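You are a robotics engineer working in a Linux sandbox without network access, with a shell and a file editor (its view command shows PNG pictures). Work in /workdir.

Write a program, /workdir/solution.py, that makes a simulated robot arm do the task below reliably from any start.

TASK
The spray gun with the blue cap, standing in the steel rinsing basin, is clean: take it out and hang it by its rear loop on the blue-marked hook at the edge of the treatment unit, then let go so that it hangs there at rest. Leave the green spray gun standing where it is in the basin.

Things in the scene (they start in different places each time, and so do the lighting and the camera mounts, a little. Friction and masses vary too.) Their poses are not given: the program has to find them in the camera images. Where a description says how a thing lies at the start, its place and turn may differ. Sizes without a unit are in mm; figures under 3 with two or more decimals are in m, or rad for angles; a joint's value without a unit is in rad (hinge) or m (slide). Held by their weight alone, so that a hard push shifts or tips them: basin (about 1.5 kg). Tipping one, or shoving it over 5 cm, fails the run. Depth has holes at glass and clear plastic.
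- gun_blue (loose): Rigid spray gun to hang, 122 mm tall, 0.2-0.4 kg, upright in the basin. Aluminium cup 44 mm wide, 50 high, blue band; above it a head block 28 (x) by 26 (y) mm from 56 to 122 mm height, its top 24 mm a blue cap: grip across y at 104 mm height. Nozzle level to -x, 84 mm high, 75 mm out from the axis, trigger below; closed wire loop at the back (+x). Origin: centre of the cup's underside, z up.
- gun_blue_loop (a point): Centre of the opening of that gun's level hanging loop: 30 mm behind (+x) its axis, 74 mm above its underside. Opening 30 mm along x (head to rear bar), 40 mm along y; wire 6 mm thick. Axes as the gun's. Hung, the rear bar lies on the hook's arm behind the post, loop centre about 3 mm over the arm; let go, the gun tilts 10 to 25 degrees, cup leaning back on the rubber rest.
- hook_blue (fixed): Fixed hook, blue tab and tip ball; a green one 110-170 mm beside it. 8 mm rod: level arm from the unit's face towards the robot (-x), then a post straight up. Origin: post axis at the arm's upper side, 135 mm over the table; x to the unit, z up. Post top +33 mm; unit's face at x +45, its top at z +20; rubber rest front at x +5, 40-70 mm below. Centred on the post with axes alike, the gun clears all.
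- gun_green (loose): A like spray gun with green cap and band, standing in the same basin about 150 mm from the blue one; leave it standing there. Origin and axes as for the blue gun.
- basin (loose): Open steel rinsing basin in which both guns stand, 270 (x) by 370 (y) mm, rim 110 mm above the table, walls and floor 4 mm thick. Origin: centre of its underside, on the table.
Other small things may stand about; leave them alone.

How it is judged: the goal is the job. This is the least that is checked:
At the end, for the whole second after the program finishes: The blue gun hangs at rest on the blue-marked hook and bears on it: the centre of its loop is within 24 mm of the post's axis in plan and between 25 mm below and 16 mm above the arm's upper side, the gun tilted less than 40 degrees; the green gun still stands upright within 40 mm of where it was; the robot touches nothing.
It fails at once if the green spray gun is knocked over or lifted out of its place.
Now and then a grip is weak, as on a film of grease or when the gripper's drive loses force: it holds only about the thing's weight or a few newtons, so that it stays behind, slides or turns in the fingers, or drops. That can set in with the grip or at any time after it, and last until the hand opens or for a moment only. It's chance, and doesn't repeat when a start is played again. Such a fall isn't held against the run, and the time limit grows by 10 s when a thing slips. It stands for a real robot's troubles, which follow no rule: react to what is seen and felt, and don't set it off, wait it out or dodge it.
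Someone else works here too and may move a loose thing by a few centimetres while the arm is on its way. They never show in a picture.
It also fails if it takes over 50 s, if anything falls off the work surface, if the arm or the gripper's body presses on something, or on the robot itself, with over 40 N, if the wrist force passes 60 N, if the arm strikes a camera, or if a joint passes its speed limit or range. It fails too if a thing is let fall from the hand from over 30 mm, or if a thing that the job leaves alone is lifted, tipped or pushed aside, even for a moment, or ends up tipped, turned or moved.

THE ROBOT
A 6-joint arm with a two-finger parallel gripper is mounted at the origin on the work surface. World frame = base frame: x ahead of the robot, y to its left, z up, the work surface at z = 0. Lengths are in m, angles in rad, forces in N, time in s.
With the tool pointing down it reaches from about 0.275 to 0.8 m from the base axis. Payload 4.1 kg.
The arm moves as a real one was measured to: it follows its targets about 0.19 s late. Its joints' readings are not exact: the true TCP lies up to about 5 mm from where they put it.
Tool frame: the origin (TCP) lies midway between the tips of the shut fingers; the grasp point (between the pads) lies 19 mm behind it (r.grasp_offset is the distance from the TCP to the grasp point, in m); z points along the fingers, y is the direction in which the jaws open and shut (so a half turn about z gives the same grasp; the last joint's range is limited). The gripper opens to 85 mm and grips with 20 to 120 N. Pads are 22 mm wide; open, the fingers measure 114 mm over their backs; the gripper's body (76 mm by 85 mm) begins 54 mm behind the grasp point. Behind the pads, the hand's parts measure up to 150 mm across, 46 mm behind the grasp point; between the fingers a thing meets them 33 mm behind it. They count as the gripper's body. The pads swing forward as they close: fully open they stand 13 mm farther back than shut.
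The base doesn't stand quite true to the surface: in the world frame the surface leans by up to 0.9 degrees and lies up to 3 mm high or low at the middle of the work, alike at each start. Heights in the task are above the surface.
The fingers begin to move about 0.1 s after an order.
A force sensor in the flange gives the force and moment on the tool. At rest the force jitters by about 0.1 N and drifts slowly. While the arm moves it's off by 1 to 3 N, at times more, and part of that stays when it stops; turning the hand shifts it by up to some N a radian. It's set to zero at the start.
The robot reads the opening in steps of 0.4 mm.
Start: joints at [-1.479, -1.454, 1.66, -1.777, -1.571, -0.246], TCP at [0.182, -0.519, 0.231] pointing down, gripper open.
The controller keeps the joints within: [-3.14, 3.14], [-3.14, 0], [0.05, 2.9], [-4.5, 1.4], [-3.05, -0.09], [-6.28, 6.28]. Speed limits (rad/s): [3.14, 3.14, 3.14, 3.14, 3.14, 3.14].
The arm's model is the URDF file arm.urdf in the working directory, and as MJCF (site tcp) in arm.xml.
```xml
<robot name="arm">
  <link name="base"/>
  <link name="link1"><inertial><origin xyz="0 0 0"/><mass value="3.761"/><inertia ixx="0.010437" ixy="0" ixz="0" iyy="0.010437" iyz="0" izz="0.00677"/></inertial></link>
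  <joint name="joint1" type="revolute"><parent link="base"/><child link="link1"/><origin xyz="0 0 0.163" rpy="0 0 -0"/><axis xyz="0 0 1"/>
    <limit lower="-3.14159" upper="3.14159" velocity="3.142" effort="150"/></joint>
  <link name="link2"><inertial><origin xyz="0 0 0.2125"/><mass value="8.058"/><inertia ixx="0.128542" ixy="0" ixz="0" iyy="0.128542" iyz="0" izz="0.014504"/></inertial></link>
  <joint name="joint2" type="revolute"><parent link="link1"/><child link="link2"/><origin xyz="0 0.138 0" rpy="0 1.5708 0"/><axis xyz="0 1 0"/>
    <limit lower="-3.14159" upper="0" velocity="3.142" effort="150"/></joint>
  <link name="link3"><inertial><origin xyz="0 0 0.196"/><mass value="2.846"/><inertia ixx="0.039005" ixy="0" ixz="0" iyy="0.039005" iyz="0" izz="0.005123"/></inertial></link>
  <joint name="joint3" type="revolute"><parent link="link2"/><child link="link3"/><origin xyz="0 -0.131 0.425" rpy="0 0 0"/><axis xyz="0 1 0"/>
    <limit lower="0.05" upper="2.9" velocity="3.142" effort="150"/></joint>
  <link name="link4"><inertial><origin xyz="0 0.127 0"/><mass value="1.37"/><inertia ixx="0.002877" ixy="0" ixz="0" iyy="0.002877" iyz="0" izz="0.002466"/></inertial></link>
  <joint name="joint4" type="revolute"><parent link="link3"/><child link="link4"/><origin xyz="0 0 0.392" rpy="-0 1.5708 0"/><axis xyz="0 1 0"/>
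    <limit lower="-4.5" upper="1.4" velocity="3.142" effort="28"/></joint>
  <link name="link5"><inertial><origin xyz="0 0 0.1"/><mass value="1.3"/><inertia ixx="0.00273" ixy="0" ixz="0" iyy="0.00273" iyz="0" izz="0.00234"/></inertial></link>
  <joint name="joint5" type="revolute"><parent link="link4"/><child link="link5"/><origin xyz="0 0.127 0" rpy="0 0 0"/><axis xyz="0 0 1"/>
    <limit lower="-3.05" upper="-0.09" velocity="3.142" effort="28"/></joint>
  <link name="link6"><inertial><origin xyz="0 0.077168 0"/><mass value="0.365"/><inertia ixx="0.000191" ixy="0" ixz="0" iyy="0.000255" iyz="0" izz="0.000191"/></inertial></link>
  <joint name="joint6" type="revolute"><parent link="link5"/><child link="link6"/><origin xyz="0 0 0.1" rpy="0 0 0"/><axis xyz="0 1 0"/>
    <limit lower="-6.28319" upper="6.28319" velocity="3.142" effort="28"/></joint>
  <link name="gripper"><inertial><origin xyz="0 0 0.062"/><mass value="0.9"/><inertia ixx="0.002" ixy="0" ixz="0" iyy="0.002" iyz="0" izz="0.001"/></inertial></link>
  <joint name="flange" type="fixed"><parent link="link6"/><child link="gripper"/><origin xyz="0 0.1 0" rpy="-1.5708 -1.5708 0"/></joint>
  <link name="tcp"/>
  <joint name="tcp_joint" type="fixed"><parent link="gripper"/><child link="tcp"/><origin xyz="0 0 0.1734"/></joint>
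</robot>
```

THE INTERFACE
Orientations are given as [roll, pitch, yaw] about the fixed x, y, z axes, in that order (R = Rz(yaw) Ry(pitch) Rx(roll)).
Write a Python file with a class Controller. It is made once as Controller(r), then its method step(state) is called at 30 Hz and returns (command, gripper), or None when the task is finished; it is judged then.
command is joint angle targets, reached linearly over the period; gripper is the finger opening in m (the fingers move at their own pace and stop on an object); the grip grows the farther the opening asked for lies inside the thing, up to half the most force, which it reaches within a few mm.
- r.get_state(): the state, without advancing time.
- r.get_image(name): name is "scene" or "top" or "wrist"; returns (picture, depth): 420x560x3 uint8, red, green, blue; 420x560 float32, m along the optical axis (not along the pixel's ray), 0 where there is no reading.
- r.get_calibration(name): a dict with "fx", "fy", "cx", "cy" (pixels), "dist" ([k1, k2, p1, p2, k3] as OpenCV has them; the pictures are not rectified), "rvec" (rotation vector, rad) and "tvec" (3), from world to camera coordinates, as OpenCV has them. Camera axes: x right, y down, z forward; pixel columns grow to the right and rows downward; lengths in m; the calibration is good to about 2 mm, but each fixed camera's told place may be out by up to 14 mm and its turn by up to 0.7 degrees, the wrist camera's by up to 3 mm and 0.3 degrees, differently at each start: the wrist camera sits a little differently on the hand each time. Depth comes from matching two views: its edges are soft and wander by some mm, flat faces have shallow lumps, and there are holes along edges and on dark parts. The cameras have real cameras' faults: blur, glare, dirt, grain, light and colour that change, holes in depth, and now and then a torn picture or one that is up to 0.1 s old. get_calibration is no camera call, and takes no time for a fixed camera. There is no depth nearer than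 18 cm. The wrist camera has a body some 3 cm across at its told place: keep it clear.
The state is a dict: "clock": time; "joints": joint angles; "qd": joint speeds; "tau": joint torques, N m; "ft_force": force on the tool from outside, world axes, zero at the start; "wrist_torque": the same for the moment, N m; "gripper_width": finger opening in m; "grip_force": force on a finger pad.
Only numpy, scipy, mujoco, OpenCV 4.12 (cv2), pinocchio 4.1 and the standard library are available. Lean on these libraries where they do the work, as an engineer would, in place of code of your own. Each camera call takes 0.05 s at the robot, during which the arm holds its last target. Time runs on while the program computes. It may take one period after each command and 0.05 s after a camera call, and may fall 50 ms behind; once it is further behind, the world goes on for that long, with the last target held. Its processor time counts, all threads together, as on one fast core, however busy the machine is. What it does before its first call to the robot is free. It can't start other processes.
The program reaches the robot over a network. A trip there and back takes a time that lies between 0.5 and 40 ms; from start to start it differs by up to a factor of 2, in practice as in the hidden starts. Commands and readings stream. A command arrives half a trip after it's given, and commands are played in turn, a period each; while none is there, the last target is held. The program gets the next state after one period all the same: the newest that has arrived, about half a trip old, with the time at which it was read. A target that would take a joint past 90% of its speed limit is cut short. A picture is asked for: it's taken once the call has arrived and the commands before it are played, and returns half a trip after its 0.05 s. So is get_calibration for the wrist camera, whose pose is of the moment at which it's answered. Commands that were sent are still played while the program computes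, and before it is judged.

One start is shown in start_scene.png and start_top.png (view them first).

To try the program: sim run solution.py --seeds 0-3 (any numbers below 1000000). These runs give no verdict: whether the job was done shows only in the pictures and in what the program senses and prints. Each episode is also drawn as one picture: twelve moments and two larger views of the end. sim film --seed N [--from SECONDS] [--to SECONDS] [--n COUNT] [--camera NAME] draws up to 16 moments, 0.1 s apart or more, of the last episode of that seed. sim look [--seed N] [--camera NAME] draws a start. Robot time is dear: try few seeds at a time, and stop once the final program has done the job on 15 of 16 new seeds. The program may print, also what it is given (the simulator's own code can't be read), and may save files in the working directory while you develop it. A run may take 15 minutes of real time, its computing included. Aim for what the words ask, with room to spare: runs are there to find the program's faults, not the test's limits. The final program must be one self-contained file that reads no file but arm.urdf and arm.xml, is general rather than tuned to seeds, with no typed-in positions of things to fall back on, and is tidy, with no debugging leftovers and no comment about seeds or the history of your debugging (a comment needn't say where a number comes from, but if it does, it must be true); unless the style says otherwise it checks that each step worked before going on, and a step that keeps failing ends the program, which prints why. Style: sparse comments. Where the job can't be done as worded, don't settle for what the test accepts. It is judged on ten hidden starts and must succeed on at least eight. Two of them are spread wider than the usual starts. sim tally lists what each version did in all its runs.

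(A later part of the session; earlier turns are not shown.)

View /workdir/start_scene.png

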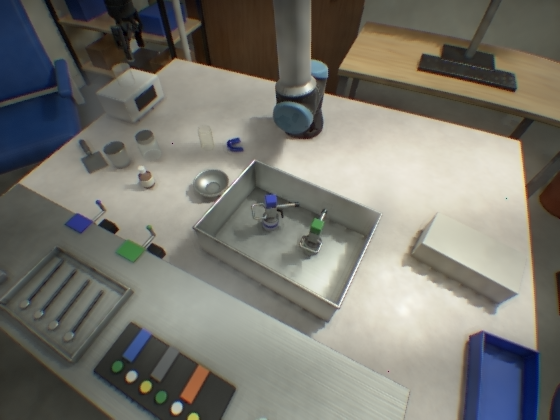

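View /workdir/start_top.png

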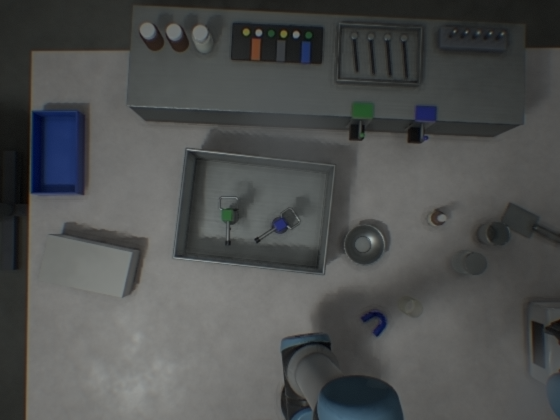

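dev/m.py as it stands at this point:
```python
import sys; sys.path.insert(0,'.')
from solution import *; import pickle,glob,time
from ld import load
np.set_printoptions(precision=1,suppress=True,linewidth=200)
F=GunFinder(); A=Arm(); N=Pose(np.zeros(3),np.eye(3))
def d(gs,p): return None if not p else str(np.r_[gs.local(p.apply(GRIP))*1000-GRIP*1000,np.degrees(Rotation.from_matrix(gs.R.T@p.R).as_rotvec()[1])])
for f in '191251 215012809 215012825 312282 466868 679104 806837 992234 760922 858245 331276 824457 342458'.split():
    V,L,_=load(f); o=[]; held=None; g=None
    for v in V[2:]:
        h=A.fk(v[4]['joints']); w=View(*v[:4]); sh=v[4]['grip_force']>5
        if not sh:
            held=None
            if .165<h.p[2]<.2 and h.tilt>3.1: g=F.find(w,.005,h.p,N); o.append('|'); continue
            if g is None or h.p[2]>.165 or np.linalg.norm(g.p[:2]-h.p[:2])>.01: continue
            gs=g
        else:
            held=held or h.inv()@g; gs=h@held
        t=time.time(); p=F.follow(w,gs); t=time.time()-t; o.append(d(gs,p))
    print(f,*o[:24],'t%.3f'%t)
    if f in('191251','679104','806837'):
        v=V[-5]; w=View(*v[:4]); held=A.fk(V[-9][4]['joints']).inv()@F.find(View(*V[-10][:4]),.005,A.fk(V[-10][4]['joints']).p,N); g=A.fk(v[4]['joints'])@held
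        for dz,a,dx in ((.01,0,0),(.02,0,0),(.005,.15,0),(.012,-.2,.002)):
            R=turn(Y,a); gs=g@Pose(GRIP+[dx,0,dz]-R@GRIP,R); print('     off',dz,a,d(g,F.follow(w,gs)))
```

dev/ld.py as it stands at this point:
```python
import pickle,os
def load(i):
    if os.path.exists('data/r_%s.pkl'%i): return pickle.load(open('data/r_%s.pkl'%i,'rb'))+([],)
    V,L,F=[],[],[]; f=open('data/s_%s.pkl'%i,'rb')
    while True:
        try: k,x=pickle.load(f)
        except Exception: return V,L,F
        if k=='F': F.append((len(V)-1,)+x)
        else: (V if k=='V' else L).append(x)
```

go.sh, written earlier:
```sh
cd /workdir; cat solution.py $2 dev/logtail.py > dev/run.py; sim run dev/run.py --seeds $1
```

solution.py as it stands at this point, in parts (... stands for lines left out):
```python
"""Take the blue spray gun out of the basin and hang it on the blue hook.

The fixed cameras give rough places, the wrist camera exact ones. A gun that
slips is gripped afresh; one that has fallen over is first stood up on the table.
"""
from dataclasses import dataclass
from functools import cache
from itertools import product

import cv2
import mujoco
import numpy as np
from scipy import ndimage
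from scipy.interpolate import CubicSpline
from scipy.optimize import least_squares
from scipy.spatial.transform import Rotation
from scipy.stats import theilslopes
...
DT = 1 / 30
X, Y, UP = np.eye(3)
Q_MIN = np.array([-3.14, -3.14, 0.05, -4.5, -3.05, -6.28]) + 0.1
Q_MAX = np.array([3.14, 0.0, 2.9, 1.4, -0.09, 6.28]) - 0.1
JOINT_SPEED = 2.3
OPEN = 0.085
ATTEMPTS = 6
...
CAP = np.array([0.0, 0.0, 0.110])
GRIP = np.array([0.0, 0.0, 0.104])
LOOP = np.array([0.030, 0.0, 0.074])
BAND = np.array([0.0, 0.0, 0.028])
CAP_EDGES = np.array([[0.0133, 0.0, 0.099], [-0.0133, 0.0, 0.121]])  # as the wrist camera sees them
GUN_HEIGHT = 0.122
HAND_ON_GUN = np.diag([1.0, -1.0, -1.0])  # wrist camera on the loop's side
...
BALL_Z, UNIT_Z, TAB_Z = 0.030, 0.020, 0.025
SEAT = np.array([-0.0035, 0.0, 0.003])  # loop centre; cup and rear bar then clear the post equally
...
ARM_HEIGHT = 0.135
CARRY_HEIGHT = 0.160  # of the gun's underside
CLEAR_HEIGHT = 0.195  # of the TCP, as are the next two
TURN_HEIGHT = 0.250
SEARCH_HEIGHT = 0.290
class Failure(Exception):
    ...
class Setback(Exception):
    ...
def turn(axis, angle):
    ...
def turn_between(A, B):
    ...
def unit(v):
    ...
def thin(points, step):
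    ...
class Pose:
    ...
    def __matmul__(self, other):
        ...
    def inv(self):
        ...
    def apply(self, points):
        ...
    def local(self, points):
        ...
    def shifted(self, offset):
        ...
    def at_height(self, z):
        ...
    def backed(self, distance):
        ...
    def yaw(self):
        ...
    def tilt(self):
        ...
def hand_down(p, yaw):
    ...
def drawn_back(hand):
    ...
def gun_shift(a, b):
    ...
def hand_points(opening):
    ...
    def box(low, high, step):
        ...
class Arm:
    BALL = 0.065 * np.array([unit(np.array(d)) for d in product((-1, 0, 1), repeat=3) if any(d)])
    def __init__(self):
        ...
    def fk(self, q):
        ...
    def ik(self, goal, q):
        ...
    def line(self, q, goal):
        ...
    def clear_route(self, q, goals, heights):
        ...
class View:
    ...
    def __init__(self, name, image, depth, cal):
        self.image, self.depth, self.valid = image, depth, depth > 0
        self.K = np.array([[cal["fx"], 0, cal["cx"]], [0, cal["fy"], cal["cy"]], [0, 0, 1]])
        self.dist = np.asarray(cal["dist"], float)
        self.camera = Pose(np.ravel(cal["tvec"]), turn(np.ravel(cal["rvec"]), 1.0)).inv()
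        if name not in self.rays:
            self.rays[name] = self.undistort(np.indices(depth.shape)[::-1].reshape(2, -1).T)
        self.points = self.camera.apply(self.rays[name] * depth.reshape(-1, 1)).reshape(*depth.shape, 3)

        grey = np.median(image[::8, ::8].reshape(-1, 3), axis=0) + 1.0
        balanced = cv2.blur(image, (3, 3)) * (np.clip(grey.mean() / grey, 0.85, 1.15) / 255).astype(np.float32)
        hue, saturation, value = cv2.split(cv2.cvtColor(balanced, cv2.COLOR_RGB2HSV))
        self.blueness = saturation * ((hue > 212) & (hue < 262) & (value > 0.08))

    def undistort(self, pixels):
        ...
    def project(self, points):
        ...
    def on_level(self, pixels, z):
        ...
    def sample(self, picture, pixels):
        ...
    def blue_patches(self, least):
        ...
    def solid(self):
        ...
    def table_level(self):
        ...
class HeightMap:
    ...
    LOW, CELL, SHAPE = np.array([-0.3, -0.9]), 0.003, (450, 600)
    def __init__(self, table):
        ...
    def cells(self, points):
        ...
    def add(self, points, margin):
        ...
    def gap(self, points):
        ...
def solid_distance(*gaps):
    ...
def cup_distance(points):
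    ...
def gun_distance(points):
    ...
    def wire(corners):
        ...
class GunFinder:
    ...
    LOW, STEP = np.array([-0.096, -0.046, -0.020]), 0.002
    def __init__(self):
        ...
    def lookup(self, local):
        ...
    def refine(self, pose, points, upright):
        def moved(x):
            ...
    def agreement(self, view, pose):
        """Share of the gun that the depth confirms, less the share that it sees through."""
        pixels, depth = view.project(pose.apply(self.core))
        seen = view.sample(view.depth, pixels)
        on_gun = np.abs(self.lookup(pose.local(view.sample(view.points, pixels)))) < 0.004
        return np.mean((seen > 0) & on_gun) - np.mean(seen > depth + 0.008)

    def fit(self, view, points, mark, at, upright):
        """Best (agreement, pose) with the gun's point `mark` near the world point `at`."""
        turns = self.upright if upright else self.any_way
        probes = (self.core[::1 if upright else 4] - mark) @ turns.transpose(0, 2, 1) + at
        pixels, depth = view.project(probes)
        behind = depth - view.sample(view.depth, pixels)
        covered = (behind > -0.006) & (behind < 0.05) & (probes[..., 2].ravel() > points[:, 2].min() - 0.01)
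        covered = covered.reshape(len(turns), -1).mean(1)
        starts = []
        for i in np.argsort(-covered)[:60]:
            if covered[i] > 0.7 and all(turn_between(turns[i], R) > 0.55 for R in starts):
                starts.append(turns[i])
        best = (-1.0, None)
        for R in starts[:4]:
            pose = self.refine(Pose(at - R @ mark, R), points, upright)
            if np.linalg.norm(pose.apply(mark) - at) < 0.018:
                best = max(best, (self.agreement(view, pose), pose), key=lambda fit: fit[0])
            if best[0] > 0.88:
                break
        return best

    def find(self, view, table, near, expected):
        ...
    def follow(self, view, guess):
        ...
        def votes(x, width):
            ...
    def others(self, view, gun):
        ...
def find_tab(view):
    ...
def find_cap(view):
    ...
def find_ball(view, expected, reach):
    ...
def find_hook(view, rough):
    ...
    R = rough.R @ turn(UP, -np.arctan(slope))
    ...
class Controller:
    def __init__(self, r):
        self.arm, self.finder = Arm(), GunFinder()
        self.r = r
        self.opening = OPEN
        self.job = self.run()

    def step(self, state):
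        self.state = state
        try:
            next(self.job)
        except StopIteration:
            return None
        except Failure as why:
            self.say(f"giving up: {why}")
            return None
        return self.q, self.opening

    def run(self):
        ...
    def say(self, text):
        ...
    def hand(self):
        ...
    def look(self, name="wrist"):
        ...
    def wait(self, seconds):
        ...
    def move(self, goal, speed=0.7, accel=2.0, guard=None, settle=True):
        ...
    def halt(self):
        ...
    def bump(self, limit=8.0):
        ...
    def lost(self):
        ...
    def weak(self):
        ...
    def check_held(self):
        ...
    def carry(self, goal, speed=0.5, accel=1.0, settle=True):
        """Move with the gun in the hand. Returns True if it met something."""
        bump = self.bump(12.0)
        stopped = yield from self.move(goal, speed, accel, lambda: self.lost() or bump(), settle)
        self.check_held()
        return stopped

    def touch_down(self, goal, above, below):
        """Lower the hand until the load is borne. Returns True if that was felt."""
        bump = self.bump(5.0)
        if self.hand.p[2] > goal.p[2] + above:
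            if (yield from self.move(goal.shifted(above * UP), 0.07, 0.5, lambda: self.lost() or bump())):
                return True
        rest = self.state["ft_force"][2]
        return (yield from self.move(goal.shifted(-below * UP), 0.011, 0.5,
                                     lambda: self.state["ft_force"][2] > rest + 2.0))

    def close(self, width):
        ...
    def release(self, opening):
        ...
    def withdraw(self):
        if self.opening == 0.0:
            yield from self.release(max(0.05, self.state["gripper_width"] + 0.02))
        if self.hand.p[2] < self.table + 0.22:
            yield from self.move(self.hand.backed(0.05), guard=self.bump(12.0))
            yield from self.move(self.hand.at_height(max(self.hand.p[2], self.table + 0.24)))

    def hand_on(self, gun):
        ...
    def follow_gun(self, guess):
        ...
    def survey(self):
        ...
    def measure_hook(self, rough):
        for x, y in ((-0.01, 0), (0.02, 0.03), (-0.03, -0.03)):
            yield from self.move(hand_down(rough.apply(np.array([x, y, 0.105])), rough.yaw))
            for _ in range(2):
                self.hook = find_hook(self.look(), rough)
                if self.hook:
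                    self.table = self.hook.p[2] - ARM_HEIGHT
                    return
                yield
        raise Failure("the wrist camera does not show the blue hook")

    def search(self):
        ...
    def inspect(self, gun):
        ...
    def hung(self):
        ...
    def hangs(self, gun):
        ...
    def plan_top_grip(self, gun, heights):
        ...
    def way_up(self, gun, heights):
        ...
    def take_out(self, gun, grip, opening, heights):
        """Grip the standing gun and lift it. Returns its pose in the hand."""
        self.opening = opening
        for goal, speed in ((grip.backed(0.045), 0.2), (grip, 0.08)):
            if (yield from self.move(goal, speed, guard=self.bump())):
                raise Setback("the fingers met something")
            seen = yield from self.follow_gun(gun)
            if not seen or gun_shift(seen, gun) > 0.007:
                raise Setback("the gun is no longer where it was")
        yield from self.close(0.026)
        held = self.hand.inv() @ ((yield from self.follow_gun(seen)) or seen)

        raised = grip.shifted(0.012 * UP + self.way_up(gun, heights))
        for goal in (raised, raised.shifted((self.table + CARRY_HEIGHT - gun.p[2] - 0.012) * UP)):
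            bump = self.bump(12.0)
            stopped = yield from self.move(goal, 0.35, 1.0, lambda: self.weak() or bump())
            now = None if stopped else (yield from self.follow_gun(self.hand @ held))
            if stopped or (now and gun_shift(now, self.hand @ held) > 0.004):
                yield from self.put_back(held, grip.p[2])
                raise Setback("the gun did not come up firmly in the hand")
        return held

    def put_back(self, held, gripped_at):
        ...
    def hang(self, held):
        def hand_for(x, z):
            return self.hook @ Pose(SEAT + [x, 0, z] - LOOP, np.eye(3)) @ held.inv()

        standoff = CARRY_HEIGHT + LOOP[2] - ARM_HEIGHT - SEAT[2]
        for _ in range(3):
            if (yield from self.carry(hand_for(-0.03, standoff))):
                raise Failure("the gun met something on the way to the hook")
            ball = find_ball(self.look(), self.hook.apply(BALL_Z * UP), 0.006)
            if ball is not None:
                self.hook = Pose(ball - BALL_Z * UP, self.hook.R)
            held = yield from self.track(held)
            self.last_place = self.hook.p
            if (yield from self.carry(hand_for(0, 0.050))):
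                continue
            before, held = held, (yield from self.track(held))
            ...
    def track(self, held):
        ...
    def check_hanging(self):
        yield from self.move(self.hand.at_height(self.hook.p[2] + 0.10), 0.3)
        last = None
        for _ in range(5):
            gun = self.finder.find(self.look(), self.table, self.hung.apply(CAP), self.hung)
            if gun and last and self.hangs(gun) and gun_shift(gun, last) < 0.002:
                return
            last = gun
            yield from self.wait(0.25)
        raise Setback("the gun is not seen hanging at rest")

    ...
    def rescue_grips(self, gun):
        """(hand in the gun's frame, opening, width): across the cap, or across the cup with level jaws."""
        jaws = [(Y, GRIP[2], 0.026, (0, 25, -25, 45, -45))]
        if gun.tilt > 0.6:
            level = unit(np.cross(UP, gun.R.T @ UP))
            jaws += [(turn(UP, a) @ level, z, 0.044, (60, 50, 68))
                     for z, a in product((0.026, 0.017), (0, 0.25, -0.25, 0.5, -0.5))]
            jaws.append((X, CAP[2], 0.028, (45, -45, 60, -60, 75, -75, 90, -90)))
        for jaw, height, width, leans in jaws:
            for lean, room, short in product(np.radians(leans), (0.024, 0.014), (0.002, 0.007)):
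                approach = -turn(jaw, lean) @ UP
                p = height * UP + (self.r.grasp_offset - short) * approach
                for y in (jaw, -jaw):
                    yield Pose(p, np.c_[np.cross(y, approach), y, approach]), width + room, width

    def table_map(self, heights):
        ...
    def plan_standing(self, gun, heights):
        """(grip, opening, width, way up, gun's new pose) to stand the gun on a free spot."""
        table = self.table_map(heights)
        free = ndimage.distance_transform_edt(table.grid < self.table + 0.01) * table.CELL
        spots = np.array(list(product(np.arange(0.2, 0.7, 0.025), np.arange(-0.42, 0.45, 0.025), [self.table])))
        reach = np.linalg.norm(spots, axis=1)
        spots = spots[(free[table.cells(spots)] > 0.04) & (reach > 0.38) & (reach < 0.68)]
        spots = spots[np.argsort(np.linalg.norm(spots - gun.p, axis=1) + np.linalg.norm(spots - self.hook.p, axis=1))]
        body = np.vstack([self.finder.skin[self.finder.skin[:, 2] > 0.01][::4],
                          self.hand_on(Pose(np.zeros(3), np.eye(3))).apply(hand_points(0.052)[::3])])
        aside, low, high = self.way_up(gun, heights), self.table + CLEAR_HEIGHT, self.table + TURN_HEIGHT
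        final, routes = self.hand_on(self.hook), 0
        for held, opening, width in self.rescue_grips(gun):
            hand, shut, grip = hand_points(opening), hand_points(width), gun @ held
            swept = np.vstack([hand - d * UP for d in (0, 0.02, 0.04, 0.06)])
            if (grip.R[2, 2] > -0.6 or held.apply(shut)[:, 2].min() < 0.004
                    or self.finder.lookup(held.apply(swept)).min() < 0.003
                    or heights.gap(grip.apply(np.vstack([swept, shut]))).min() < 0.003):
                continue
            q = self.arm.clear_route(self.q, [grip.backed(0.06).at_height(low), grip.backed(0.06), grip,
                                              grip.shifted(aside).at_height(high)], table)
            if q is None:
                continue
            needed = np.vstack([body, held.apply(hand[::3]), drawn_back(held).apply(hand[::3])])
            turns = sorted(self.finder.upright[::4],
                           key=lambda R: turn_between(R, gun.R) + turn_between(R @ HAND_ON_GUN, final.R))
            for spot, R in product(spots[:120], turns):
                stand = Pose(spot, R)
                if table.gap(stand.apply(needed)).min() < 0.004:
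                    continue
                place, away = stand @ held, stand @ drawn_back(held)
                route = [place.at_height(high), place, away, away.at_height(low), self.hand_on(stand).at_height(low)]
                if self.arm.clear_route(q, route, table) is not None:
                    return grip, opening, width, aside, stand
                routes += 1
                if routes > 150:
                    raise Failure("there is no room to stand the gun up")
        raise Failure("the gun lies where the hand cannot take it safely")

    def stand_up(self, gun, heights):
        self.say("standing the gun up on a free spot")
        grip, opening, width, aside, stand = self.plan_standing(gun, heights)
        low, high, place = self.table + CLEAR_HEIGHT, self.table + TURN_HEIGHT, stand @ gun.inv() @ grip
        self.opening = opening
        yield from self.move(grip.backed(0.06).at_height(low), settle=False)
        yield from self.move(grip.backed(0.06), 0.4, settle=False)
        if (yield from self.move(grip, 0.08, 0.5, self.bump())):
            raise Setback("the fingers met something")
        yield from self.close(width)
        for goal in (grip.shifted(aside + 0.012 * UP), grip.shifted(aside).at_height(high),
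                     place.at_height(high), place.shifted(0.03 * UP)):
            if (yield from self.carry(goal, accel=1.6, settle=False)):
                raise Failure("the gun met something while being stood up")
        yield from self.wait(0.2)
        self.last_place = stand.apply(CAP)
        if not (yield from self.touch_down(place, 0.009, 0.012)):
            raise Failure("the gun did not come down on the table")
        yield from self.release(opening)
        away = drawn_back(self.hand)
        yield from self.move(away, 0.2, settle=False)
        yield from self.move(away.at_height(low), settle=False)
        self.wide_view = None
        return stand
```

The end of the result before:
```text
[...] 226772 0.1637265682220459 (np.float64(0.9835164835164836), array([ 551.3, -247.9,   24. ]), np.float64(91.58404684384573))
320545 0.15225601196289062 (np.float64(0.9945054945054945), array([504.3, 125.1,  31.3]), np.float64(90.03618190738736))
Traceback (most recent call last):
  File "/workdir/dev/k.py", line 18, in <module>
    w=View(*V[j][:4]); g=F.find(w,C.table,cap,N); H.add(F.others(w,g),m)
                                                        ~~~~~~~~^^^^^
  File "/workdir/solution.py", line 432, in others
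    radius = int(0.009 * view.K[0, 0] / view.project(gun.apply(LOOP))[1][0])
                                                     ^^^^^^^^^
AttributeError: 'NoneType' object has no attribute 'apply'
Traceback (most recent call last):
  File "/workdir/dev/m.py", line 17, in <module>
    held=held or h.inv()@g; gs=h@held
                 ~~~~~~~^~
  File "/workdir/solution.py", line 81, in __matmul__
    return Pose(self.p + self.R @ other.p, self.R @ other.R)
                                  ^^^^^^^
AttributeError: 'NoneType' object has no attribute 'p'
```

```bash
cd /workdir; python - <<'E'
s=open('solution.py').read()
def between(a,b,new):
    global s
    i=s.index(a); j=s.index(b,i); s=s[:i]+new+s[j:]
between("        behind = depth","                starts.append",'''        behind = (depth - view.sample(view.depth, pixels)).reshape(len(turns), -1)
        possible = (behind > -0.006) & (probes[..., 2] > points[:, 2].min() - 0.015)
        starts = []
        for i in np.argsort(-np.mean(possible & (behind < 0.05), axis=1))[:60]:
            if possible[i].mean() > 0.7 and all(turn_between(turns[i], R) > 0.55 for R in starts):
''')
open('solution.py','w').write(s)
E
OMP_NUM_THREADS=1 python dev/m.py; OMP_NUM_THREADS=1 python dev/h.py 2>&1 | head -7;  OMP_NUM_THREADS=1 python dev/k.py 1 2>&1 | head -12
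```

```text
191251 | [ 0.   0.  -0.5 -0.4] [ 0.  -1.1 -0.5 -0.4] [ 0.  -0.9 -0.1 -0.4] [-0.  -0.9 -0.1 -0.4] [-0.  -1.1 -0.1 -0.4] [ 0.  -0.9 -0.5 -0.4] [-0.  -1.1 -0.5 -0.4] t0.043
     off 0.01 0 [-0.  -1.5 -0.4 -0.4]
     off 0.02 0 [ 0.  -1.1 -0.4 -0.4]
     off 0.005 0.15 [ 0.3 -1.1 -0.5 -0.4]
     off 0.012 -0.2 [-0.4 -1.5 -0.7 -0.8]
215012809 | [ 0.4  0.  -0.7  0.7] [ 0.5  0.  -0.4  0.9] [-0.   0.  -0.8  0.4] [ 0.4 -0.  -0.4  0.8] [ 0.5 -0.4 -0.6  0.9] [ 0.5 -0.  -0.6  0.9] [ 0.7  0.  -0.4  1. ] t0.039
215012825 | [-0.5  0.  -0.1 -0.9] [-0.5  0.5 -0.4 -1.2] [-0.8  0.9 -0.4 -1.5] [-0.8  0.9 -0.4 -1.5] [-0.8  0.9 -0.4 -1.5] [-0.4  0.9 -0.4 -1.1] [-0.4  0.5 -0.  -0.8] t0.045
312282 | [-0.9 -0.5 -0.5 -1.2] [-0.5 -1.5 -0.4 -0.8] [-1.1 -1.1 -0.4 -1.3] [-1.1 -1.5 -0.5 -1.4] [-0.9 -1.1 -0.5 -1.2] [-0.5 -1.5 -0.4 -0.8] [-0.5 -1.6 -0.4 -0.8] t0.041
466868 | [ 0.6  0.5 -0.5  0.9] [ 0.4 -0.  -0.5  0.7] [ 0.6  0.  -0.5  0.9] [-0.   0.4 -0.5  0.4] [ 0.7 -0.  -0.4  1. ] [ 0.5 -0.  -0.6  0.9] [ 0.4 -0.  -0.5  0.7] t0.039
679104 | [-0.4 -0.4 -0.4 -1.1] [-0.4 -0.4 -0.4 -1.1] [-0.4 -0.4 -0.4 -1.1] [-0.4 -0.4 -0.  -1.1] [-0.4 -0.4 -0.4 -1.1] [-0.4 -0.4 -0.4 -1.1] [-0.   0.2 -0.  -0.9] t0.037
     off 0.01 0 [-0.5  0.  -0.4 -1.2]
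     off 0.02 0 [-0.5  0.  -0.4 -1.2]
     off 0.005 0.15 [-0.7  0.  -0.3 -1.3]
     off 0.012 -0.2 [-0.7  0.  -0.4 -1.3]
806837 | [ 1.1  0.5 -0.   1.3] [ 1.1  0.9 -0.   1.3] [ 1.1  0.9 -0.4  0.9] [ 1.1  0.5 -0.   1.3] [ 0.6  0.9 -0.5  0.9] [ 1.1  1.1 -0.   1.3] [ 1.1  0.9 -0.   0.9] t0.028
     off 0.01 0 [ 1.1  0.9 -0.1  1.3]
     off 0.02 0 [ 0.9  0.9 -0.1  1.1]
     off 0.005 0.15 [ 1.2  0.9 -0.3  1.1]
     off 0.012 -0.2 [1.2 0.9 0.  1.1]
992234 | [ 0.4  0.5 -0.5 -0.4] [ 0.5  0.5 -0.4 -0.4] [ 0.5  0.9 -0.4 -0.4] [ 0.5  0.5 -0.4 -0.4] [-0.   0.  -6.  -0.4] [ 0.   0.4 -6.4 -0.8] [ 0.   0.  -6.4 -0.8] t0.037
760922 | [ 0.   0.  -0.4  0. ] [-0.   0.4 -0.5  0. ] [-0.   0.4 -0.1  0.4] [ 0.   0.  -0.4  0. ] | [-0.   0.1 -0.   0.4] [ 0.   0.  -0.1  0.4] [ 0.4  0.4 -0.1  0.7] [ 0.   0.4 -0.   0.4] | [ 0.   0.  -0.5  0.4] [ 0.4 -0.4 -0.5  0.4] [ 0.4 -0.  -0.9  0.4] [ 0.1  0.  -0.   0.4] | [-0.  -0.4 -0.1  0.4] [-0.  -0.5  0.   0.4] [-0.  -0.4  0.   0.4] [-0.  -0.5  0.   0.4] | [-0.   0.4 -0.5  0.4] [ 0.   0.  -0.5  0. ] [ 0.   0.  -0.1  0.4] t0.046
858245 | [-1.1 -0.9 -0.9 -1.7] [-1.9 -0.9 -0.9 -2.1] [-1.5 -1.1 -0.5 -1.7] [-1.5 -0.9 -0.5 -1.7] [-1.5 -1.1 -0.5 -1.7] [-1.5 -1.1 -0.9 -1.7] [-1.5 -1.1 -0.9 -1.7] [-1.3 -1.5 -1.3 -1.9] [-1.3 -1.1 -0.5 -1.6] t0.036
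331276 | [ 0.   0.  -0.6 -0.9] [ 0.   0.4 -0.9 -0.8] [-0.  -0.  -0.5 -0.8] [ 0.  -0.4 -0.6 -0.9] | [-0.4  0.4 -0.9 -1.1] [-0.4 -0.  -0.9 -1.1] [-0.   0.  -0.5 -0.8] [-0.  -0.  -0.5 -0.8] [-0.  -0.4 -0.5 -0.8] [-0.4 -0.  -0.9 -1.1] [ 0.  -0.  -0.7 -0.9] [ 0.   0.  -0.7 -0.9] [ 0.   0.  -0.4 -0.8] t0.041
824457 | [-0.9 -0.9 -0.8 -1.1] [-0.9 -0.5 -0.5 -1.2] [-0.9 -0.  -0.5 -1.2] [-0.9 -0.4 -0.5 -1.2] [-0.9 -0.4 -0.5 -1.2] | [ 0.  -0.4 -0.4  0.8] [ 0.5 -0.4 -0.4  0.4] [ 0.5  0.5 -0.4  0.4] [ 0.5  0.  -0.4  0.4] [ 0.4  0.4 -0.1  0.7] [ 0.6  0.4 -0.1  0.9] [ 0.6  0.4 -0.1  0.9] [ 0.7  0.4 -0.5  0.9] [ 1.5  0.4 -0.1 -4.1] [ 1.5  0.4 -0.  -4.1] t0.047
342458 | [-1.6 -0.5 -0.9 -1.4] [-2.  -0.  -0.7 -1.4] [-2.  -0.5 -0.5 -1.4] [-2.  -0.4 -0.5 -1.4] [-2.4  0.  -0.9 -2.1] | [ 0.5 -0.4 -1.1  0.8] [ 0.9 -0.5 -1.1  0.8] [ 0.5 -0.4 -1.5  0.4] [ 0.5  0.  -1.5  0.4] [ 0.7  0.4 -1.4  0.6] [ 1.1  0.4 -0.9  0.9] [ 0.6  0.5 -0.9  0.5] [ 0.9  0.5 -1.1  0.8] [ 0.9  0.5 -1.1  0.8] [ 1.1  0.4 -0.9  0.9] [ 0.8  0.4 -1.7 -5.4] [ 1.1  0.5 -1.4 -5.5] t0.057
182 1032
557470 0.5898458957672119 (np.float64(0.9285714285714286), array([521.3, -98.6,  24.5]), np.float64(74.40304715957669))
746970 0.6918294429779053 None
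860692 0.14471435546875 (np.float64(1.0), array([ 563.7, -128.1,   23.7]), np.float64(90.77882201534679))
203602 0.11613631248474121 (np.float64(0.978021978021978), array([ 586.8, -128.1,   26.5]), np.float64(90.54850499487692))
226772 0.1494605541229248 (np.float64(0.978021978021978), array([ 551.3, -247.8,   23.7]), np.float64(91.44130454529645))
320545 0.29497551918029785 (np.float64(0.9945054945054945), array([504.3, 125.1,  31.3]), np.float64(90.03618190738736))
data/r_203602.pkl 4 0.052 0.088 [0. 0. 0.]
   rescue [ 0.587 -0.128  0.026] 2.570098178777975 0.052000000000000005 [0. 0. 0.] [ 0.6   -0.145  0.007] -0.6981317007977321 0.43009305000305176
data/r_226772.pkl 3 0.052 0.088 [0. 0. 0.]
   rescue [ 0.551 -0.248  0.024] 2.8039920941910896 0.052000000000000005 [0. 0. 0.] [ 0.525 -0.22   0.005] 2.0943951023931953 0.5532248020172119
data/r_320545.pkl 3 0.052 0.087 [0. 0. 0.]
    the gun lies where the hand cannot take it safely [0.504 0.125 0.031] 1.570320475920433 0.3616330623626709
data/r_502199.pkl 2 0.052 0.088 [0. 0. 0.]
    the gun lies where the hand cannot take it safely [0.491 0.193 0.03 ] 1.5570967690884654 0.16023588180541992
data/r_557470.pkl 1 0.052 0.088 [0. 0. 0.]
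    there is no room to stand the gun up [ 0.521 -0.099  0.024] 1.292871083574016 3.547015428543091
data/r_860692.pkl 1 0.052 0.087 [0. 0. 0.]
   rescue [ 0.564 -0.129  0.023] 2.7932718285083085 0.052000000000000005 [0. 0. 0.] [ 0.575 -0.12   0.004] 2.443460952792061 0.2133772373199463
```

```bash
cd /workdir; python - <<'E'
s=open('solution.py').read()
def R(a,b):
    global s
    assert s.count(a)==1,a
    s=s.replace(a,b)
def between(a,b,new):
    global s
    i=s.index(a); j=s.index(b,i); s=s[:i]+new+s[j:]
between("            jaws += [","        for jaw, height",'''            jaws.append((X, CAP[2], 0.028, (45, -45, 60, -60)))
            jaws += [(turn(UP, a) @ level, z, 0.044, (60, 50, 68))
                     for z, a in product((0.026, 0.018), (0, 0.25, -0.25, 0.5, -0.5))]
            jaws.append((X, CAP[2], 0.028, (75, -75, 90, -90)))
''')
R("self.finder.lookup(held.apply(swept)).min() < 0.003","self.finder.lookup(held.apply(swept)).min() < 0.0015")
between("            for spot, R in product(spots","        raise Failure(\"the gun lies",'''            stands = (Pose(spot, R) for spot, R in product(spots[:120], turns))
            for stand in islice((s for s in stands if table.gap(s.apply(needed)).min() > 0.004), 20):
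                place, away = stand @ held, stand @ drawn_back(held)
                route = [place.at_height(high), place, away, away.at_height(low), self.hand_on(stand).at_height(low)]
                if self.arm.clear_route(q, route, table) is not None:
                    return grip, opening, width, aside, stand
            tries += 1
            if tries > 12:
                raise Failure("there is no room to stand the gun up")
''')
R("final, routes = ","final, tries = ")
R("import product","import islice, product")
open('solution.py','w').write(s)
E
OMP_NUM_THREADS=1 python dev/k.py 1 2>&1 | head -12;  sh dev/go.sh 31,36 | grep -v -e drawn -e printed;  sh dev/go.sh 38-43 dev/drop.py | grep -v -e printed
```

```text
data/r_203602.pkl 4 0.052 0.088 [0. 0. 0.]
   rescue [ 0.587 -0.128  0.026] 2.570098178777975 0.052000000000000005 [0. 0. 0.] [ 0.6   -0.145  0.007] -0.6981317007977321 0.2692985534667969
data/r_226772.pkl 3 0.052 0.088 [0. 0. 0.]
   rescue [ 0.551 -0.248  0.024] 2.671191927770755 0.057999999999999996 [0. 0. 0.] [0.25  0.305 0.005] 0.6981317007977318 0.47249650955200195
data/r_320545.pkl 3 0.052 0.087 [0. 0. 0.]
    the gun lies where the hand cannot take it safely [0.504 0.125 0.031] 1.570320475920433 0.18281984329223633
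data/r_502199.pkl 2 0.052 0.088 [0. 0. 0.]
    the gun lies where the hand cannot take it safely [0.491 0.193 0.03 ] 1.5570967690884654 0.20452332496643066
data/r_557470.pkl 1 0.052 0.088 [0. 0. 0.]
   rescue [ 0.521 -0.099  0.024] 2.895919121212375 0.068 [0. 0. 0.] [ 0.55  -0.195  0.006] -2.7925268031909276 0.8732187747955322
data/r_860692.pkl 1 0.052 0.087 [0. 0. 0.]
   rescue [ 0.564 -0.129  0.023] 2.6039700224074336 0.068 [0. 0. 0.] [ 0.55  -0.12   0.004] -2.7925268031909276 0.17620038986206055
seed 31: ran (21.47 s, 0.51 s of it while the program computed)
  peaks (forces smoothed over 0.04 s; joint_speed as a share of its limit): {'wrist_N': 5.61, 'joint_speed': 0.72}
    log 857918
     20.0 s  the gun hangs at rest on the blue hook
seed 36: ran (20.99 s, 0.17 s of it while the program computed)
  peaks (forces smoothed over 0.04 s; joint_speed as a share of its limit): {'wrist_N': 4.75, 'joint_speed': 0.72}
    log 455341
     19.5 s  the gun hangs at rest on the blue hook
2 run
seed 38: ran (17.67 s, 1.18 s of it while the program computed)
  peaks (forces smoothed over 0.04 s; joint_speed as a share of its limit): {'wrist_N': 4.53, 'joint_speed': 0.4}
    log 253768
     11.3 s  INJECT drop [ 0.524 -0.02   0.252]
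     12.3 s  the gun dropped out of the hand
     15.7 s  standing the gun up on a free spot
     15.7 s  giving up: the gun lies where the hand cannot take it safely
seed 39: ran (17.26 s, 1.13 s of it while the program computed)
  peaks (forces smoothed over 0.04 s; joint_speed as a share of its limit): {'wrist_N': 4.96, 'joint_speed': 0.41}
    log 399641
     11.0 s  INJECT drop [0.517 0.102 0.251]
     12.2 s  the gun dropped out of the hand
     14.9 s  standing the gun up on a free spot
     14.9 s  giving up: the gun lies where the hand cannot take it safely
seed 40: ran (17.63 s, 0.53 s of it while the program computed)
  peaks (forces smoothed over 0.04 s; joint_speed as a share of its limit): {'wrist_N': 4.02, 'joint_speed': 0.7}
    log 636896
     12.0 s  INJECT drop [0.493 0.102 0.249]
     13.1 s  the gun dropped out of the hand
     16.0 s  standing the gun up on a free spot
     16.0 s  giving up: the gun lies where the hand cannot take it safely
seed 41: ran (47.56 s, 1.01 s of it while the program computed)
  peaks (forces smoothed over 0.04 s; joint_speed as a share of its limit): {'wrist_N': 8.62, 'joint_speed': 0.69}
    log 497099
     11.6 s  INJECT drop [0.531 0.191 0.253]
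     12.9 s  the gun dropped out of the hand
     15.8 s  standing the gun up on a free spot
     46.0 s  the gun hangs at rest on the blue hook
seed 42: ran (46.43 s, 0.78 s of it while the program computed)
  peaks (forces smoothed over 0.04 s; joint_speed as a share of its limit): {'wrist_N': 7.6, 'joint_speed': 0.72}
    log 805618
     12.4 s  INJECT drop [0.559 0.151 0.251]
     13.7 s  the gun dropped out of the hand
     16.8 s  standing the gun up on a free spot
     42.9 s  the gun moved 6 mm in the hand
     45.0 s  the gun hangs at rest on the blue hook
seed 43: ran (47.04 s, 0.68 s of it while the program computed)
  peaks (forces smoothed over 0.04 s; joint_speed as a share of its limit): {'wrist_N': 11.36, 'joint_speed': 0.72}
    log 294002
     12.5 s  INJECT drop [ 0.596 -0.205  0.252]
     13.3 s  the gun dropped out of the hand
     16.2 s  standing the gun up on a free spot
     45.5 s  the gun hangs at rest on the blue hook
seed 38 drawn, picture: /workdir/pics/film_57_38.png
seed 39 drawn, picture: /workdir/pics/film_57_39.png
seed 40 drawn, picture: /workdir/pics/film_57_40.png
seed 41 drawn, picture: /workdir/pics/film_57_41.png
seed 42 drawn, picture: /workdir/pics/film_57_42.png
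seed 43 drawn, picture: /workdir/pics/film_57_43.png
6 run
```

```bash
cd /workdir; cat > dev/n.py <<'E'
import sys; sys.path.insert(0,'.')
from solution import *; from ld import load; from collections import Counter
np.set_printoptions(precision=3,suppress=True,linewidth=200)
class r: grasp_offset=.0187
C=Controller(r); F=C.finder; A=C.arm; N=Pose(np.zeros(3),np.eye(3)); ims=[]
for f in sys.argv[1:]:
    V,L,_=load(f); C.overview=View(*V[0][:4]); rough=find_tab(C.overview) or find_tab(View(*V[1][:4]))
    for k in range(1,8):
        C.hook=V[k][0]=='wrist' and find_hook(View(*V[k][:4]),rough)
        if C.hook: break
    C.table=C.hook.p[2]-.135; v=[v for v in V if v[0]=='wrist'][-1]; w=View(*v[:4]); C.q=v[4]['joints']; g=F.find(w,C.table,A.fk(C.q).p,N); H=HeightMap(C.table-.005); H.add(F.others(w,g),.003)
    ims.append(w.image[...,::-1]); cnt=Counter(); T=C.table_map(H)
    for held,o,wd in C.rescue_grips(g):
        hand=hand_points(o); sh=hand_points(wd); grip=g@held; sw=np.vstack([hand - d * UP for d in (0, 0.02, 0.04, 0.06)])
        cnt[wd,'tilt' if grip.R[2,2]>-.6 else 'floor' if held.apply(sh)[:,2].min()<.004 else 'self' if F.lookup(held.apply(sw)).min()<.0015 else 'map' if H.gap(grip.apply(np.vstack([sw,sh]))).min()<.003 else 'route' if A.clear_route(C.q,[grip.backed(0.06).at_height(.2), grip.backed(0.06), grip],T) is None else 'ok']+=1
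    print(f,g.p,g.tilt,sorted(cnt.items()))
    try: gr,o,wd,a,st=C.plan_standing(g,H); print('   rescue',gr.tilt,o,wd,a,st.p,st.yaw)
    except Failure as e: print('   ',e)
while len(ims)%3: ims.append(ims[0]*0)
cv2.imwrite('pics/a.png',np.vstack([np.hstack(ims[i:i+3]) for i in range(0,len(ims),3)]))
E
python dev/n.py 253768 399641 636896 320545 502199 863497
```

View /workdir/pics/a.png

View /workdir/pics/film_57_41.png

```text
253768 [ 0.565 -0.11   0.026] 1.3212633821547954 [((0.026, 'tilt'), 40), ((0.028, 'map'), 32), ((0.028, 'tilt'), 32), ((0.044, 'floor'), 120), ((0.044, 'ok'), 1), ((0.044, 'self'), 119)]
    the gun lies where the hand cannot take it safely
399641 [ 0.558 -0.056  0.027] 1.5817523161218072 [((0.026, 'tilt'), 40), ((0.028, 'map'), 32), ((0.028, 'tilt'), 32), ((0.044, 'floor'), 120), ((0.044, 'map'), 17), ((0.044, 'ok'), 2), ((0.044, 'self'), 101)]
    the gun lies where the hand cannot take it safely
636896 [ 0.549 -0.02   0.024] 1.57215127136446 [((0.026, 'tilt'), 40), ((0.028, 'map'), 32), ((0.028, 'tilt'), 32), ((0.044, 'floor'), 120), ((0.044, 'map'), 19), ((0.044, 'self'), 101)]
    the gun lies where the hand cannot take it safely
320545 [0.505 0.125 0.031] 1.5718293331963038 [((0.026, 'tilt'), 40), ((0.028, 'map'), 32), ((0.028, 'tilt'), 32), ((0.044, 'floor'), 120), ((0.044, 'map'), 18), ((0.044, 'self'), 102)]
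    the gun lies where the hand cannot take it safely
502199 [0.491 0.193 0.03 ] 1.5570967690884654 [((0.026, 'tilt'), 40), ((0.028, 'map'), 32), ((0.028, 'tilt'), 32), ((0.044, 'floor'), 120), ((0.044, 'map'), 19), ((0.044, 'self'), 101)]
    the gun lies where the hand cannot take it safely
863497 [ 0.582 -0.089  0.024] 1.1999195293151461 [((0.026, 'map'), 16), ((0.026, 'tilt'), 24), ((0.028, 'tilt'), 64), ((0.044, 'floor'), 120), ((0.044, 'map'), 6), ((0.044, 'self'), 114)]
    the gun lies where the hand cannot take it safely
```

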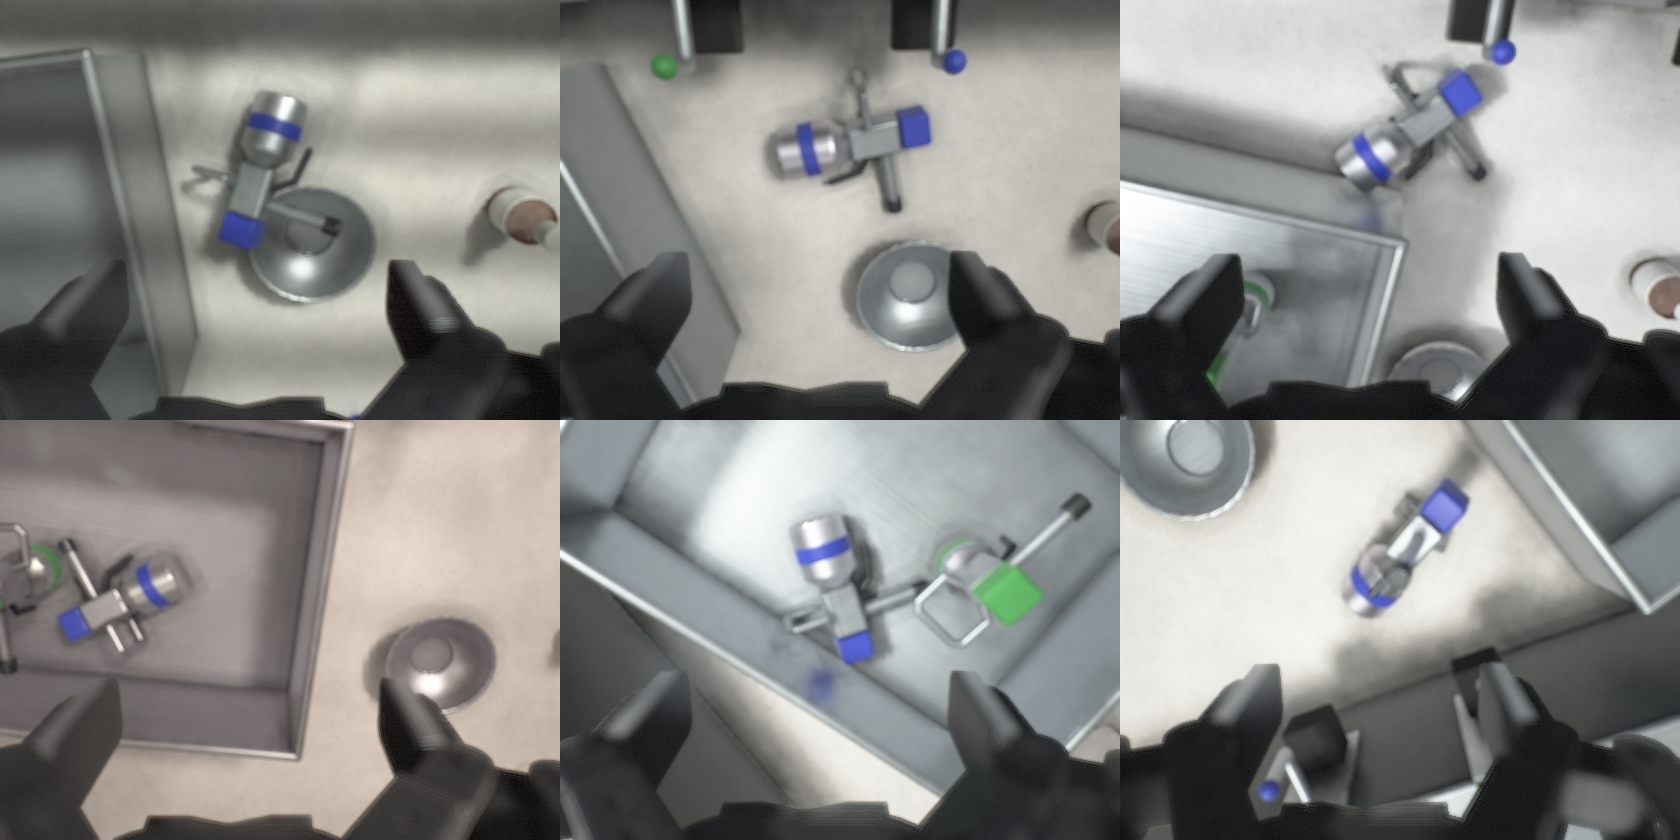

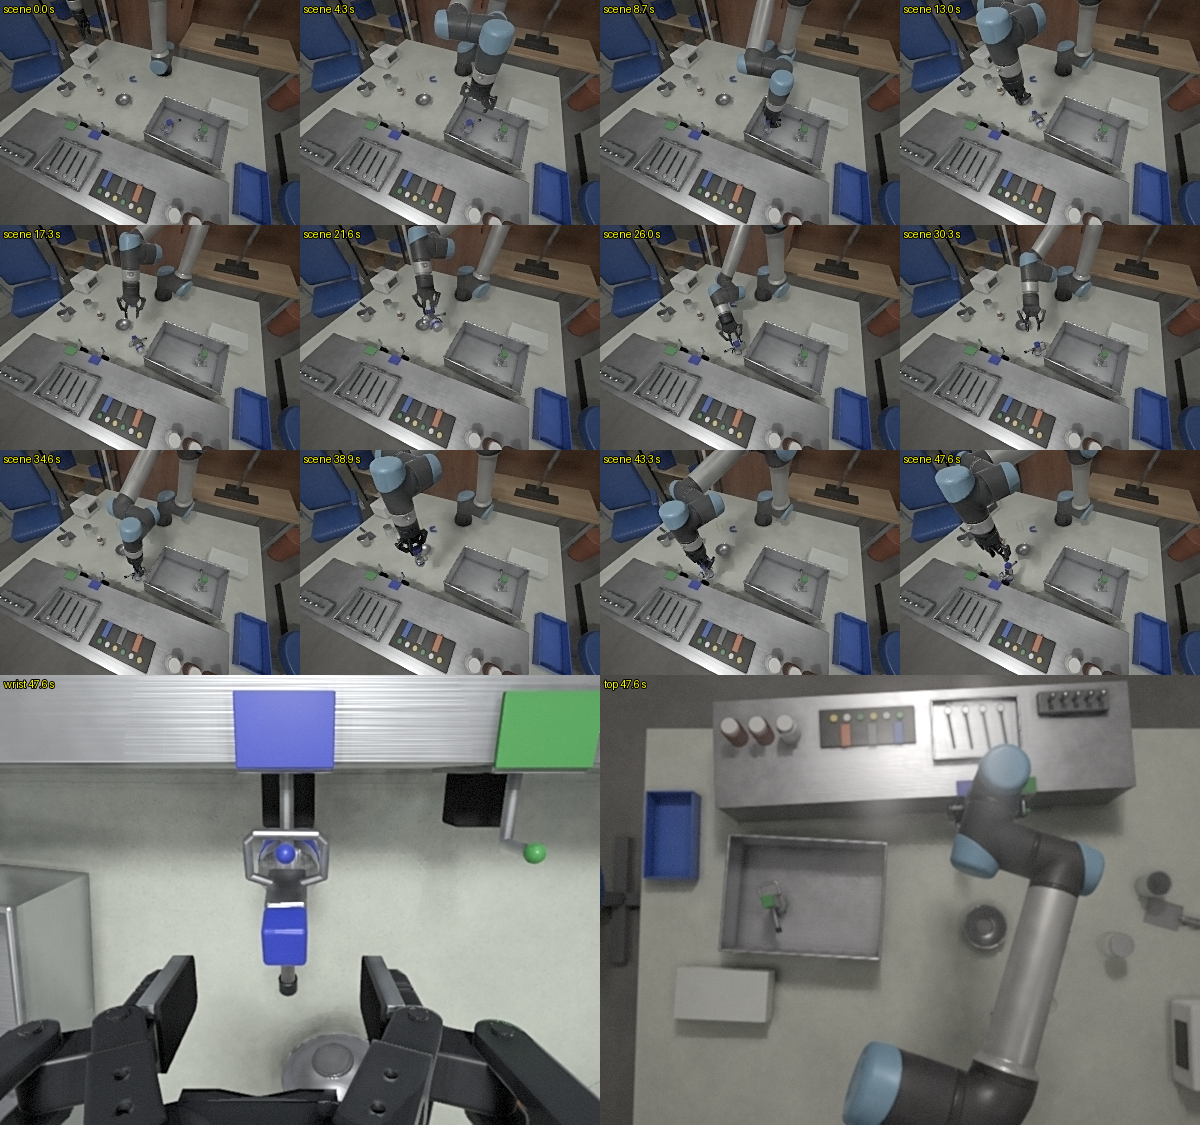

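```bash
cd /workdir; python - <<'E'
s=open('solution.py').read()
def R(a,b):
    global s
    assert s.count(a)==1,a
    s=s.replace(a,b)
def between(a,b,new):
    global s
    i=s.index(a); j=s.index(b,i); s=s[:i]+new+s[j:]
R("(0.024, 0.014), (0.002, 0.007))","(0.024, 0.014), (0.002, 0.006, 0.010))")
R("(60, 50, 68))","(60, 52, 66, 72))")
R("(0.026, 0.018), (0","(0.026, 0.021, 0.017), (0")
between("    def bump(","    def lost(",'''    def bumped(self, limit=8.0):
        """A sudden change of force; the sensor's offset wanders too much to go by the level."""
        return np.linalg.norm(self.forces[-1] - self.forces[0]) > limit

''')
R("        self.state = state\n","        self.state = state\n        self.forces.append(np.array(state[\"ft_force\"]))\n")
R("        self.job = self.run()\n","        self.forces = deque(maxlen=6)\n        self.state = self.q = self.hook = self.table = self.last_place = self.overview = self.wide_view = None\n        self.job = self.run()\n")
R("from dataclasses","from collections import deque\nfrom dataclasses")
R('''        bump = self.bump(12.0)
        stopped = yield from self.move(goal, speed, accel, lambda: self.lost() or bump(), settle)''','''        stopped = yield from self.move(goal, speed, accel, lambda: self.lost() or self.bumped(12.0), settle)''')
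R("        bump = self.bump(5.0)\n","")
R("0.07, 0.5, lambda: self.lost() or bump())","0.07, 0.5, lambda: self.lost() or self.bumped(5.0))")
R("guard=self.bump(12.0))","guard=lambda: self.bumped(12.0))")
R("guard=self.bump()))","guard=self.bumped))")
R("0.08, 0.5, self.bump()))","0.08, 0.5, self.bumped))")
R("            bump = self.bump(12.0)\n","")
R("self.weak() or bump())","self.weak() or self.bumped(12.0))")
R('''                raise Failure("the gun met something on the way to the hook")
''','''                self.say("the gun met something on the way to the hook")
                standoff += 0.025
                yield from self.carry(self.hand.shifted(0.025 * UP), 0.15)
                continue
''')
R('''            if (yield from self.carry(hand_for(0, 0.050))):
                continue''','''            if (yield from self.carry(hand_for(0, 0.050))):
                self.say("the gun met something over the hook")
                continue''')
between("            for _ in range(2):\n                self.hook","        raise Failure(\"the wrist",'''            last = None
            for _ in range(3):
                hook = find_hook(self.look(), rough)
                if hook and last and np.linalg.norm(hook.p - last.p) < 0.002 and turn_between(hook.R, last.R) < 0.03:
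                    self.hook, self.table = hook, hook.p[2] - ARM_HEIGHT
                    return
                last = hook or last
                yield
''')
R("self.move(self.hand.at_height(self.hook.p[2] + 0.10), 0.3)","self.move(hand_down(self.hook.apply(np.array([-0.034, 0, 0.10])), self.hook.yaw), 0.3)")
R("(value > 0.08))\n","(value > 0.08))\n        self.green = (hue > 95) & (hue < 160) & (saturation > 0.25)\n")
R('''        pixels, depth = view.project(pose.apply(self.core))
''','''        if view.sample(view.green, view.project(pose.apply(CAP))[0])[0]:
            return -1.0
        pixels, depth = view.project(pose.apply(self.core))
''')
open('solution.py','w').write(s)
E
python dev/n.py 253768 399641 636896 320545 502199 863497
python - <<'E'
import sys,glob; sys.path.insert(0,'dev'); import numpy as np
from ld import load
for f in glob.glob('data/s_*')+['data/r_824457.pkl','data/r_342458.pkl','data/r_331276.pkl']:
    V,L,_=load(f[7:-4]); F=np.array([l[0]['ft_force'] for l in L]); d=np.linalg.norm(F[5:]-F[:-5],axis=1); print(f,np.percentile(d,[90,99,100]).round(1))
E
cat > dev/slip.py <<'E'

_B=Controller
class Controller(_B):
    _n=0; _mode=None
    def step(s,st):
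        o=super().step(st)
        if o is None: return o
        if s._mode is None: s._mode=np.random.default_rng().integers(4); s._z=None
        if s.opening==0 and st['grip_force']>40 and s._z is None: s._z=s.hand.p[2]
        if s._z is None or s._n>=3: return o
        h=s.hand.p; near=np.linalg.norm(h[:2]-s.hook.p[:2])
        if s._n or [h[2]>s._z+.002,h[2]>s._z+.07,near<.15,near<.04][s._mode]:
            if not s._n: s.say(f'INJECT slide mode {s._mode}')
            s._n+=1; return o[0],(.0272 if s._n<=2 else 0)
        return o
E
sh dev/go.sh 44-49 dev/slip.py | grep -v -e printed -e drawn
```

```text
253768 [ 0.565 -0.11   0.026] 1.3212633821547954 [((0.026, 'tilt'), 60), ((0.028, 'map'), 48), ((0.028, 'tilt'), 48), ((0.044, 'floor'), 400), ((0.044, 'map'), 4), ((0.044, 'ok'), 6), ((0.044, 'self'), 310)]
    the gun lies where the hand cannot take it safely
399641 [ 0.558 -0.056  0.027] 1.5817523161218072 [((0.026, 'tilt'), 60), ((0.028, 'map'), 48), ((0.028, 'tilt'), 48), ((0.044, 'floor'), 400), ((0.044, 'map'), 58), ((0.044, 'ok'), 2), ((0.044, 'self'), 260)]
    the gun lies where the hand cannot take it safely
636896 [ 0.549 -0.02   0.024] 1.57215127136446 [((0.026, 'tilt'), 60), ((0.028, 'map'), 48), ((0.028, 'tilt'), 48), ((0.044, 'floor'), 400), ((0.044, 'map'), 57), ((0.044, 'self'), 263)]
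    the gun lies where the hand cannot take it safely
320545 [0.505 0.125 0.031] 1.5718293331963038 [((0.026, 'tilt'), 60), ((0.028, 'map'), 48), ((0.028, 'tilt'), 48), ((0.044, 'floor'), 400), ((0.044, 'map'), 61), ((0.044, 'self'), 259)]
    the gun lies where the hand cannot take it safely
502199 [0.491 0.193 0.03 ] 1.5570967690884654 [((0.026, 'tilt'), 60), ((0.028, 'map'), 48), ((0.028, 'tilt'), 48), ((0.044, 'floor'), 400), ((0.044, 'map'), 60), ((0.044, 'self'), 260)]
    the gun lies where the hand cannot take it safely
863497 [ 0.582 -0.089  0.024] 1.1999195293151461 [((0.026, 'map'), 24), ((0.026, 'tilt'), 36), ((0.028, 'tilt'), 96), ((0.044, 'floor'), 400), ((0.044, 'map'), 8), ((0.044, 'self'), 312)]
    the gun lies where the hand cannot take it safely
data/s_497099.pkl [ 2.5  7.1 17.2]
data/s_455341.pkl [2.5 4.8 8.1]
data/s_805618.pkl [ 2.5  5.8 11. ]
data/s_636896.pkl [2.5 4.5 5.6]
data/s_399641.pkl [2.4 5.  5.7]
data/s_857918.pkl [2.5 4.3 8.6]
data/s_253768.pkl [2.8 5.  8.8]
data/s_294002.pkl [ 2.5  5.8 16.7]
data/r_824457.pkl [ 2.3  6.  15.9]
data/r_342458.pkl [ 2.7  7.  17.3]
data/r_331276.pkl [2.3 5.  8.1]
seed 44: ran (22.3 s, 0.17 s of it while the program computed)
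  peaks (forces smoothed over 0.04 s; joint_speed as a share of its limit): {'wrist_N': 4.08, 'joint_speed': 0.71}
    log 170018
     14.9 s  INJECT slide mode 3
     15.5 s  the gun moved 27 mm in the hand
     20.8 s  the gun hangs at rest on the blue hook
seed 45: ran (29.66 s, 0.33 s of it while the program computed)
  peaks (forces smoothed over 0.04 s; joint_speed as a share of its limit): {'wrist_N': 17.42, 'joint_speed': 0.71}
    log 592666
      9.6 s  INJECT slide mode 0
     10.3 s  the gun did not come up firmly in the hand
     28.2 s  the gun hangs at rest on the blue hook
seed 46: ran (21.47 s, 0.28 s of it while the program computed)
  peaks (forces smoothed over 0.04 s; joint_speed as a share of its limit): {'wrist_N': 4.6, 'joint_speed': 0.72}
    log 610169
     13.2 s  INJECT slide mode 2
     14.3 s  the gun moved 28 mm in the hand
     20.0 s  the gun hangs at rest on the blue hook
seed 47: ran (22.73 s, 0.26 s of it while the program computed)
  peaks (forces smoothed over 0.04 s; joint_speed as a share of its limit): {'wrist_N': 5.15, 'joint_speed': 0.46}
    log 519180
     13.6 s  INJECT slide mode 3
     14.1 s  the gun met something over the hook
     15.5 s  the gun moved 29 mm in the hand
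     21.2 s  the gun hangs at rest on the blue hook
seed 48: ran (20.76 s, 0.17 s of it while the program computed)
  peaks (forces smoothed over 0.04 s; joint_speed as a share of its limit): {'wrist_N': 5.49, 'joint_speed': 0.43}
    log 546201
     13.3 s  INJECT slide mode 3
     13.9 s  the gun moved 28 mm in the hand
     19.3 s  the gun hangs at rest on the blue hook
seed 49: ran (20.55 s, 0.12 s of it while the program computed)
  peaks (forces smoothed over 0.04 s; joint_speed as a share of its limit): {'wrist_N': 4.75, 'joint_speed': 0.39}
    log 222057
     13.2 s  INJECT slide mode 3
     13.8 s  the gun moved 26 mm in the hand
     19.1 s  the gun hangs at rest on the blue hook
6 run
```

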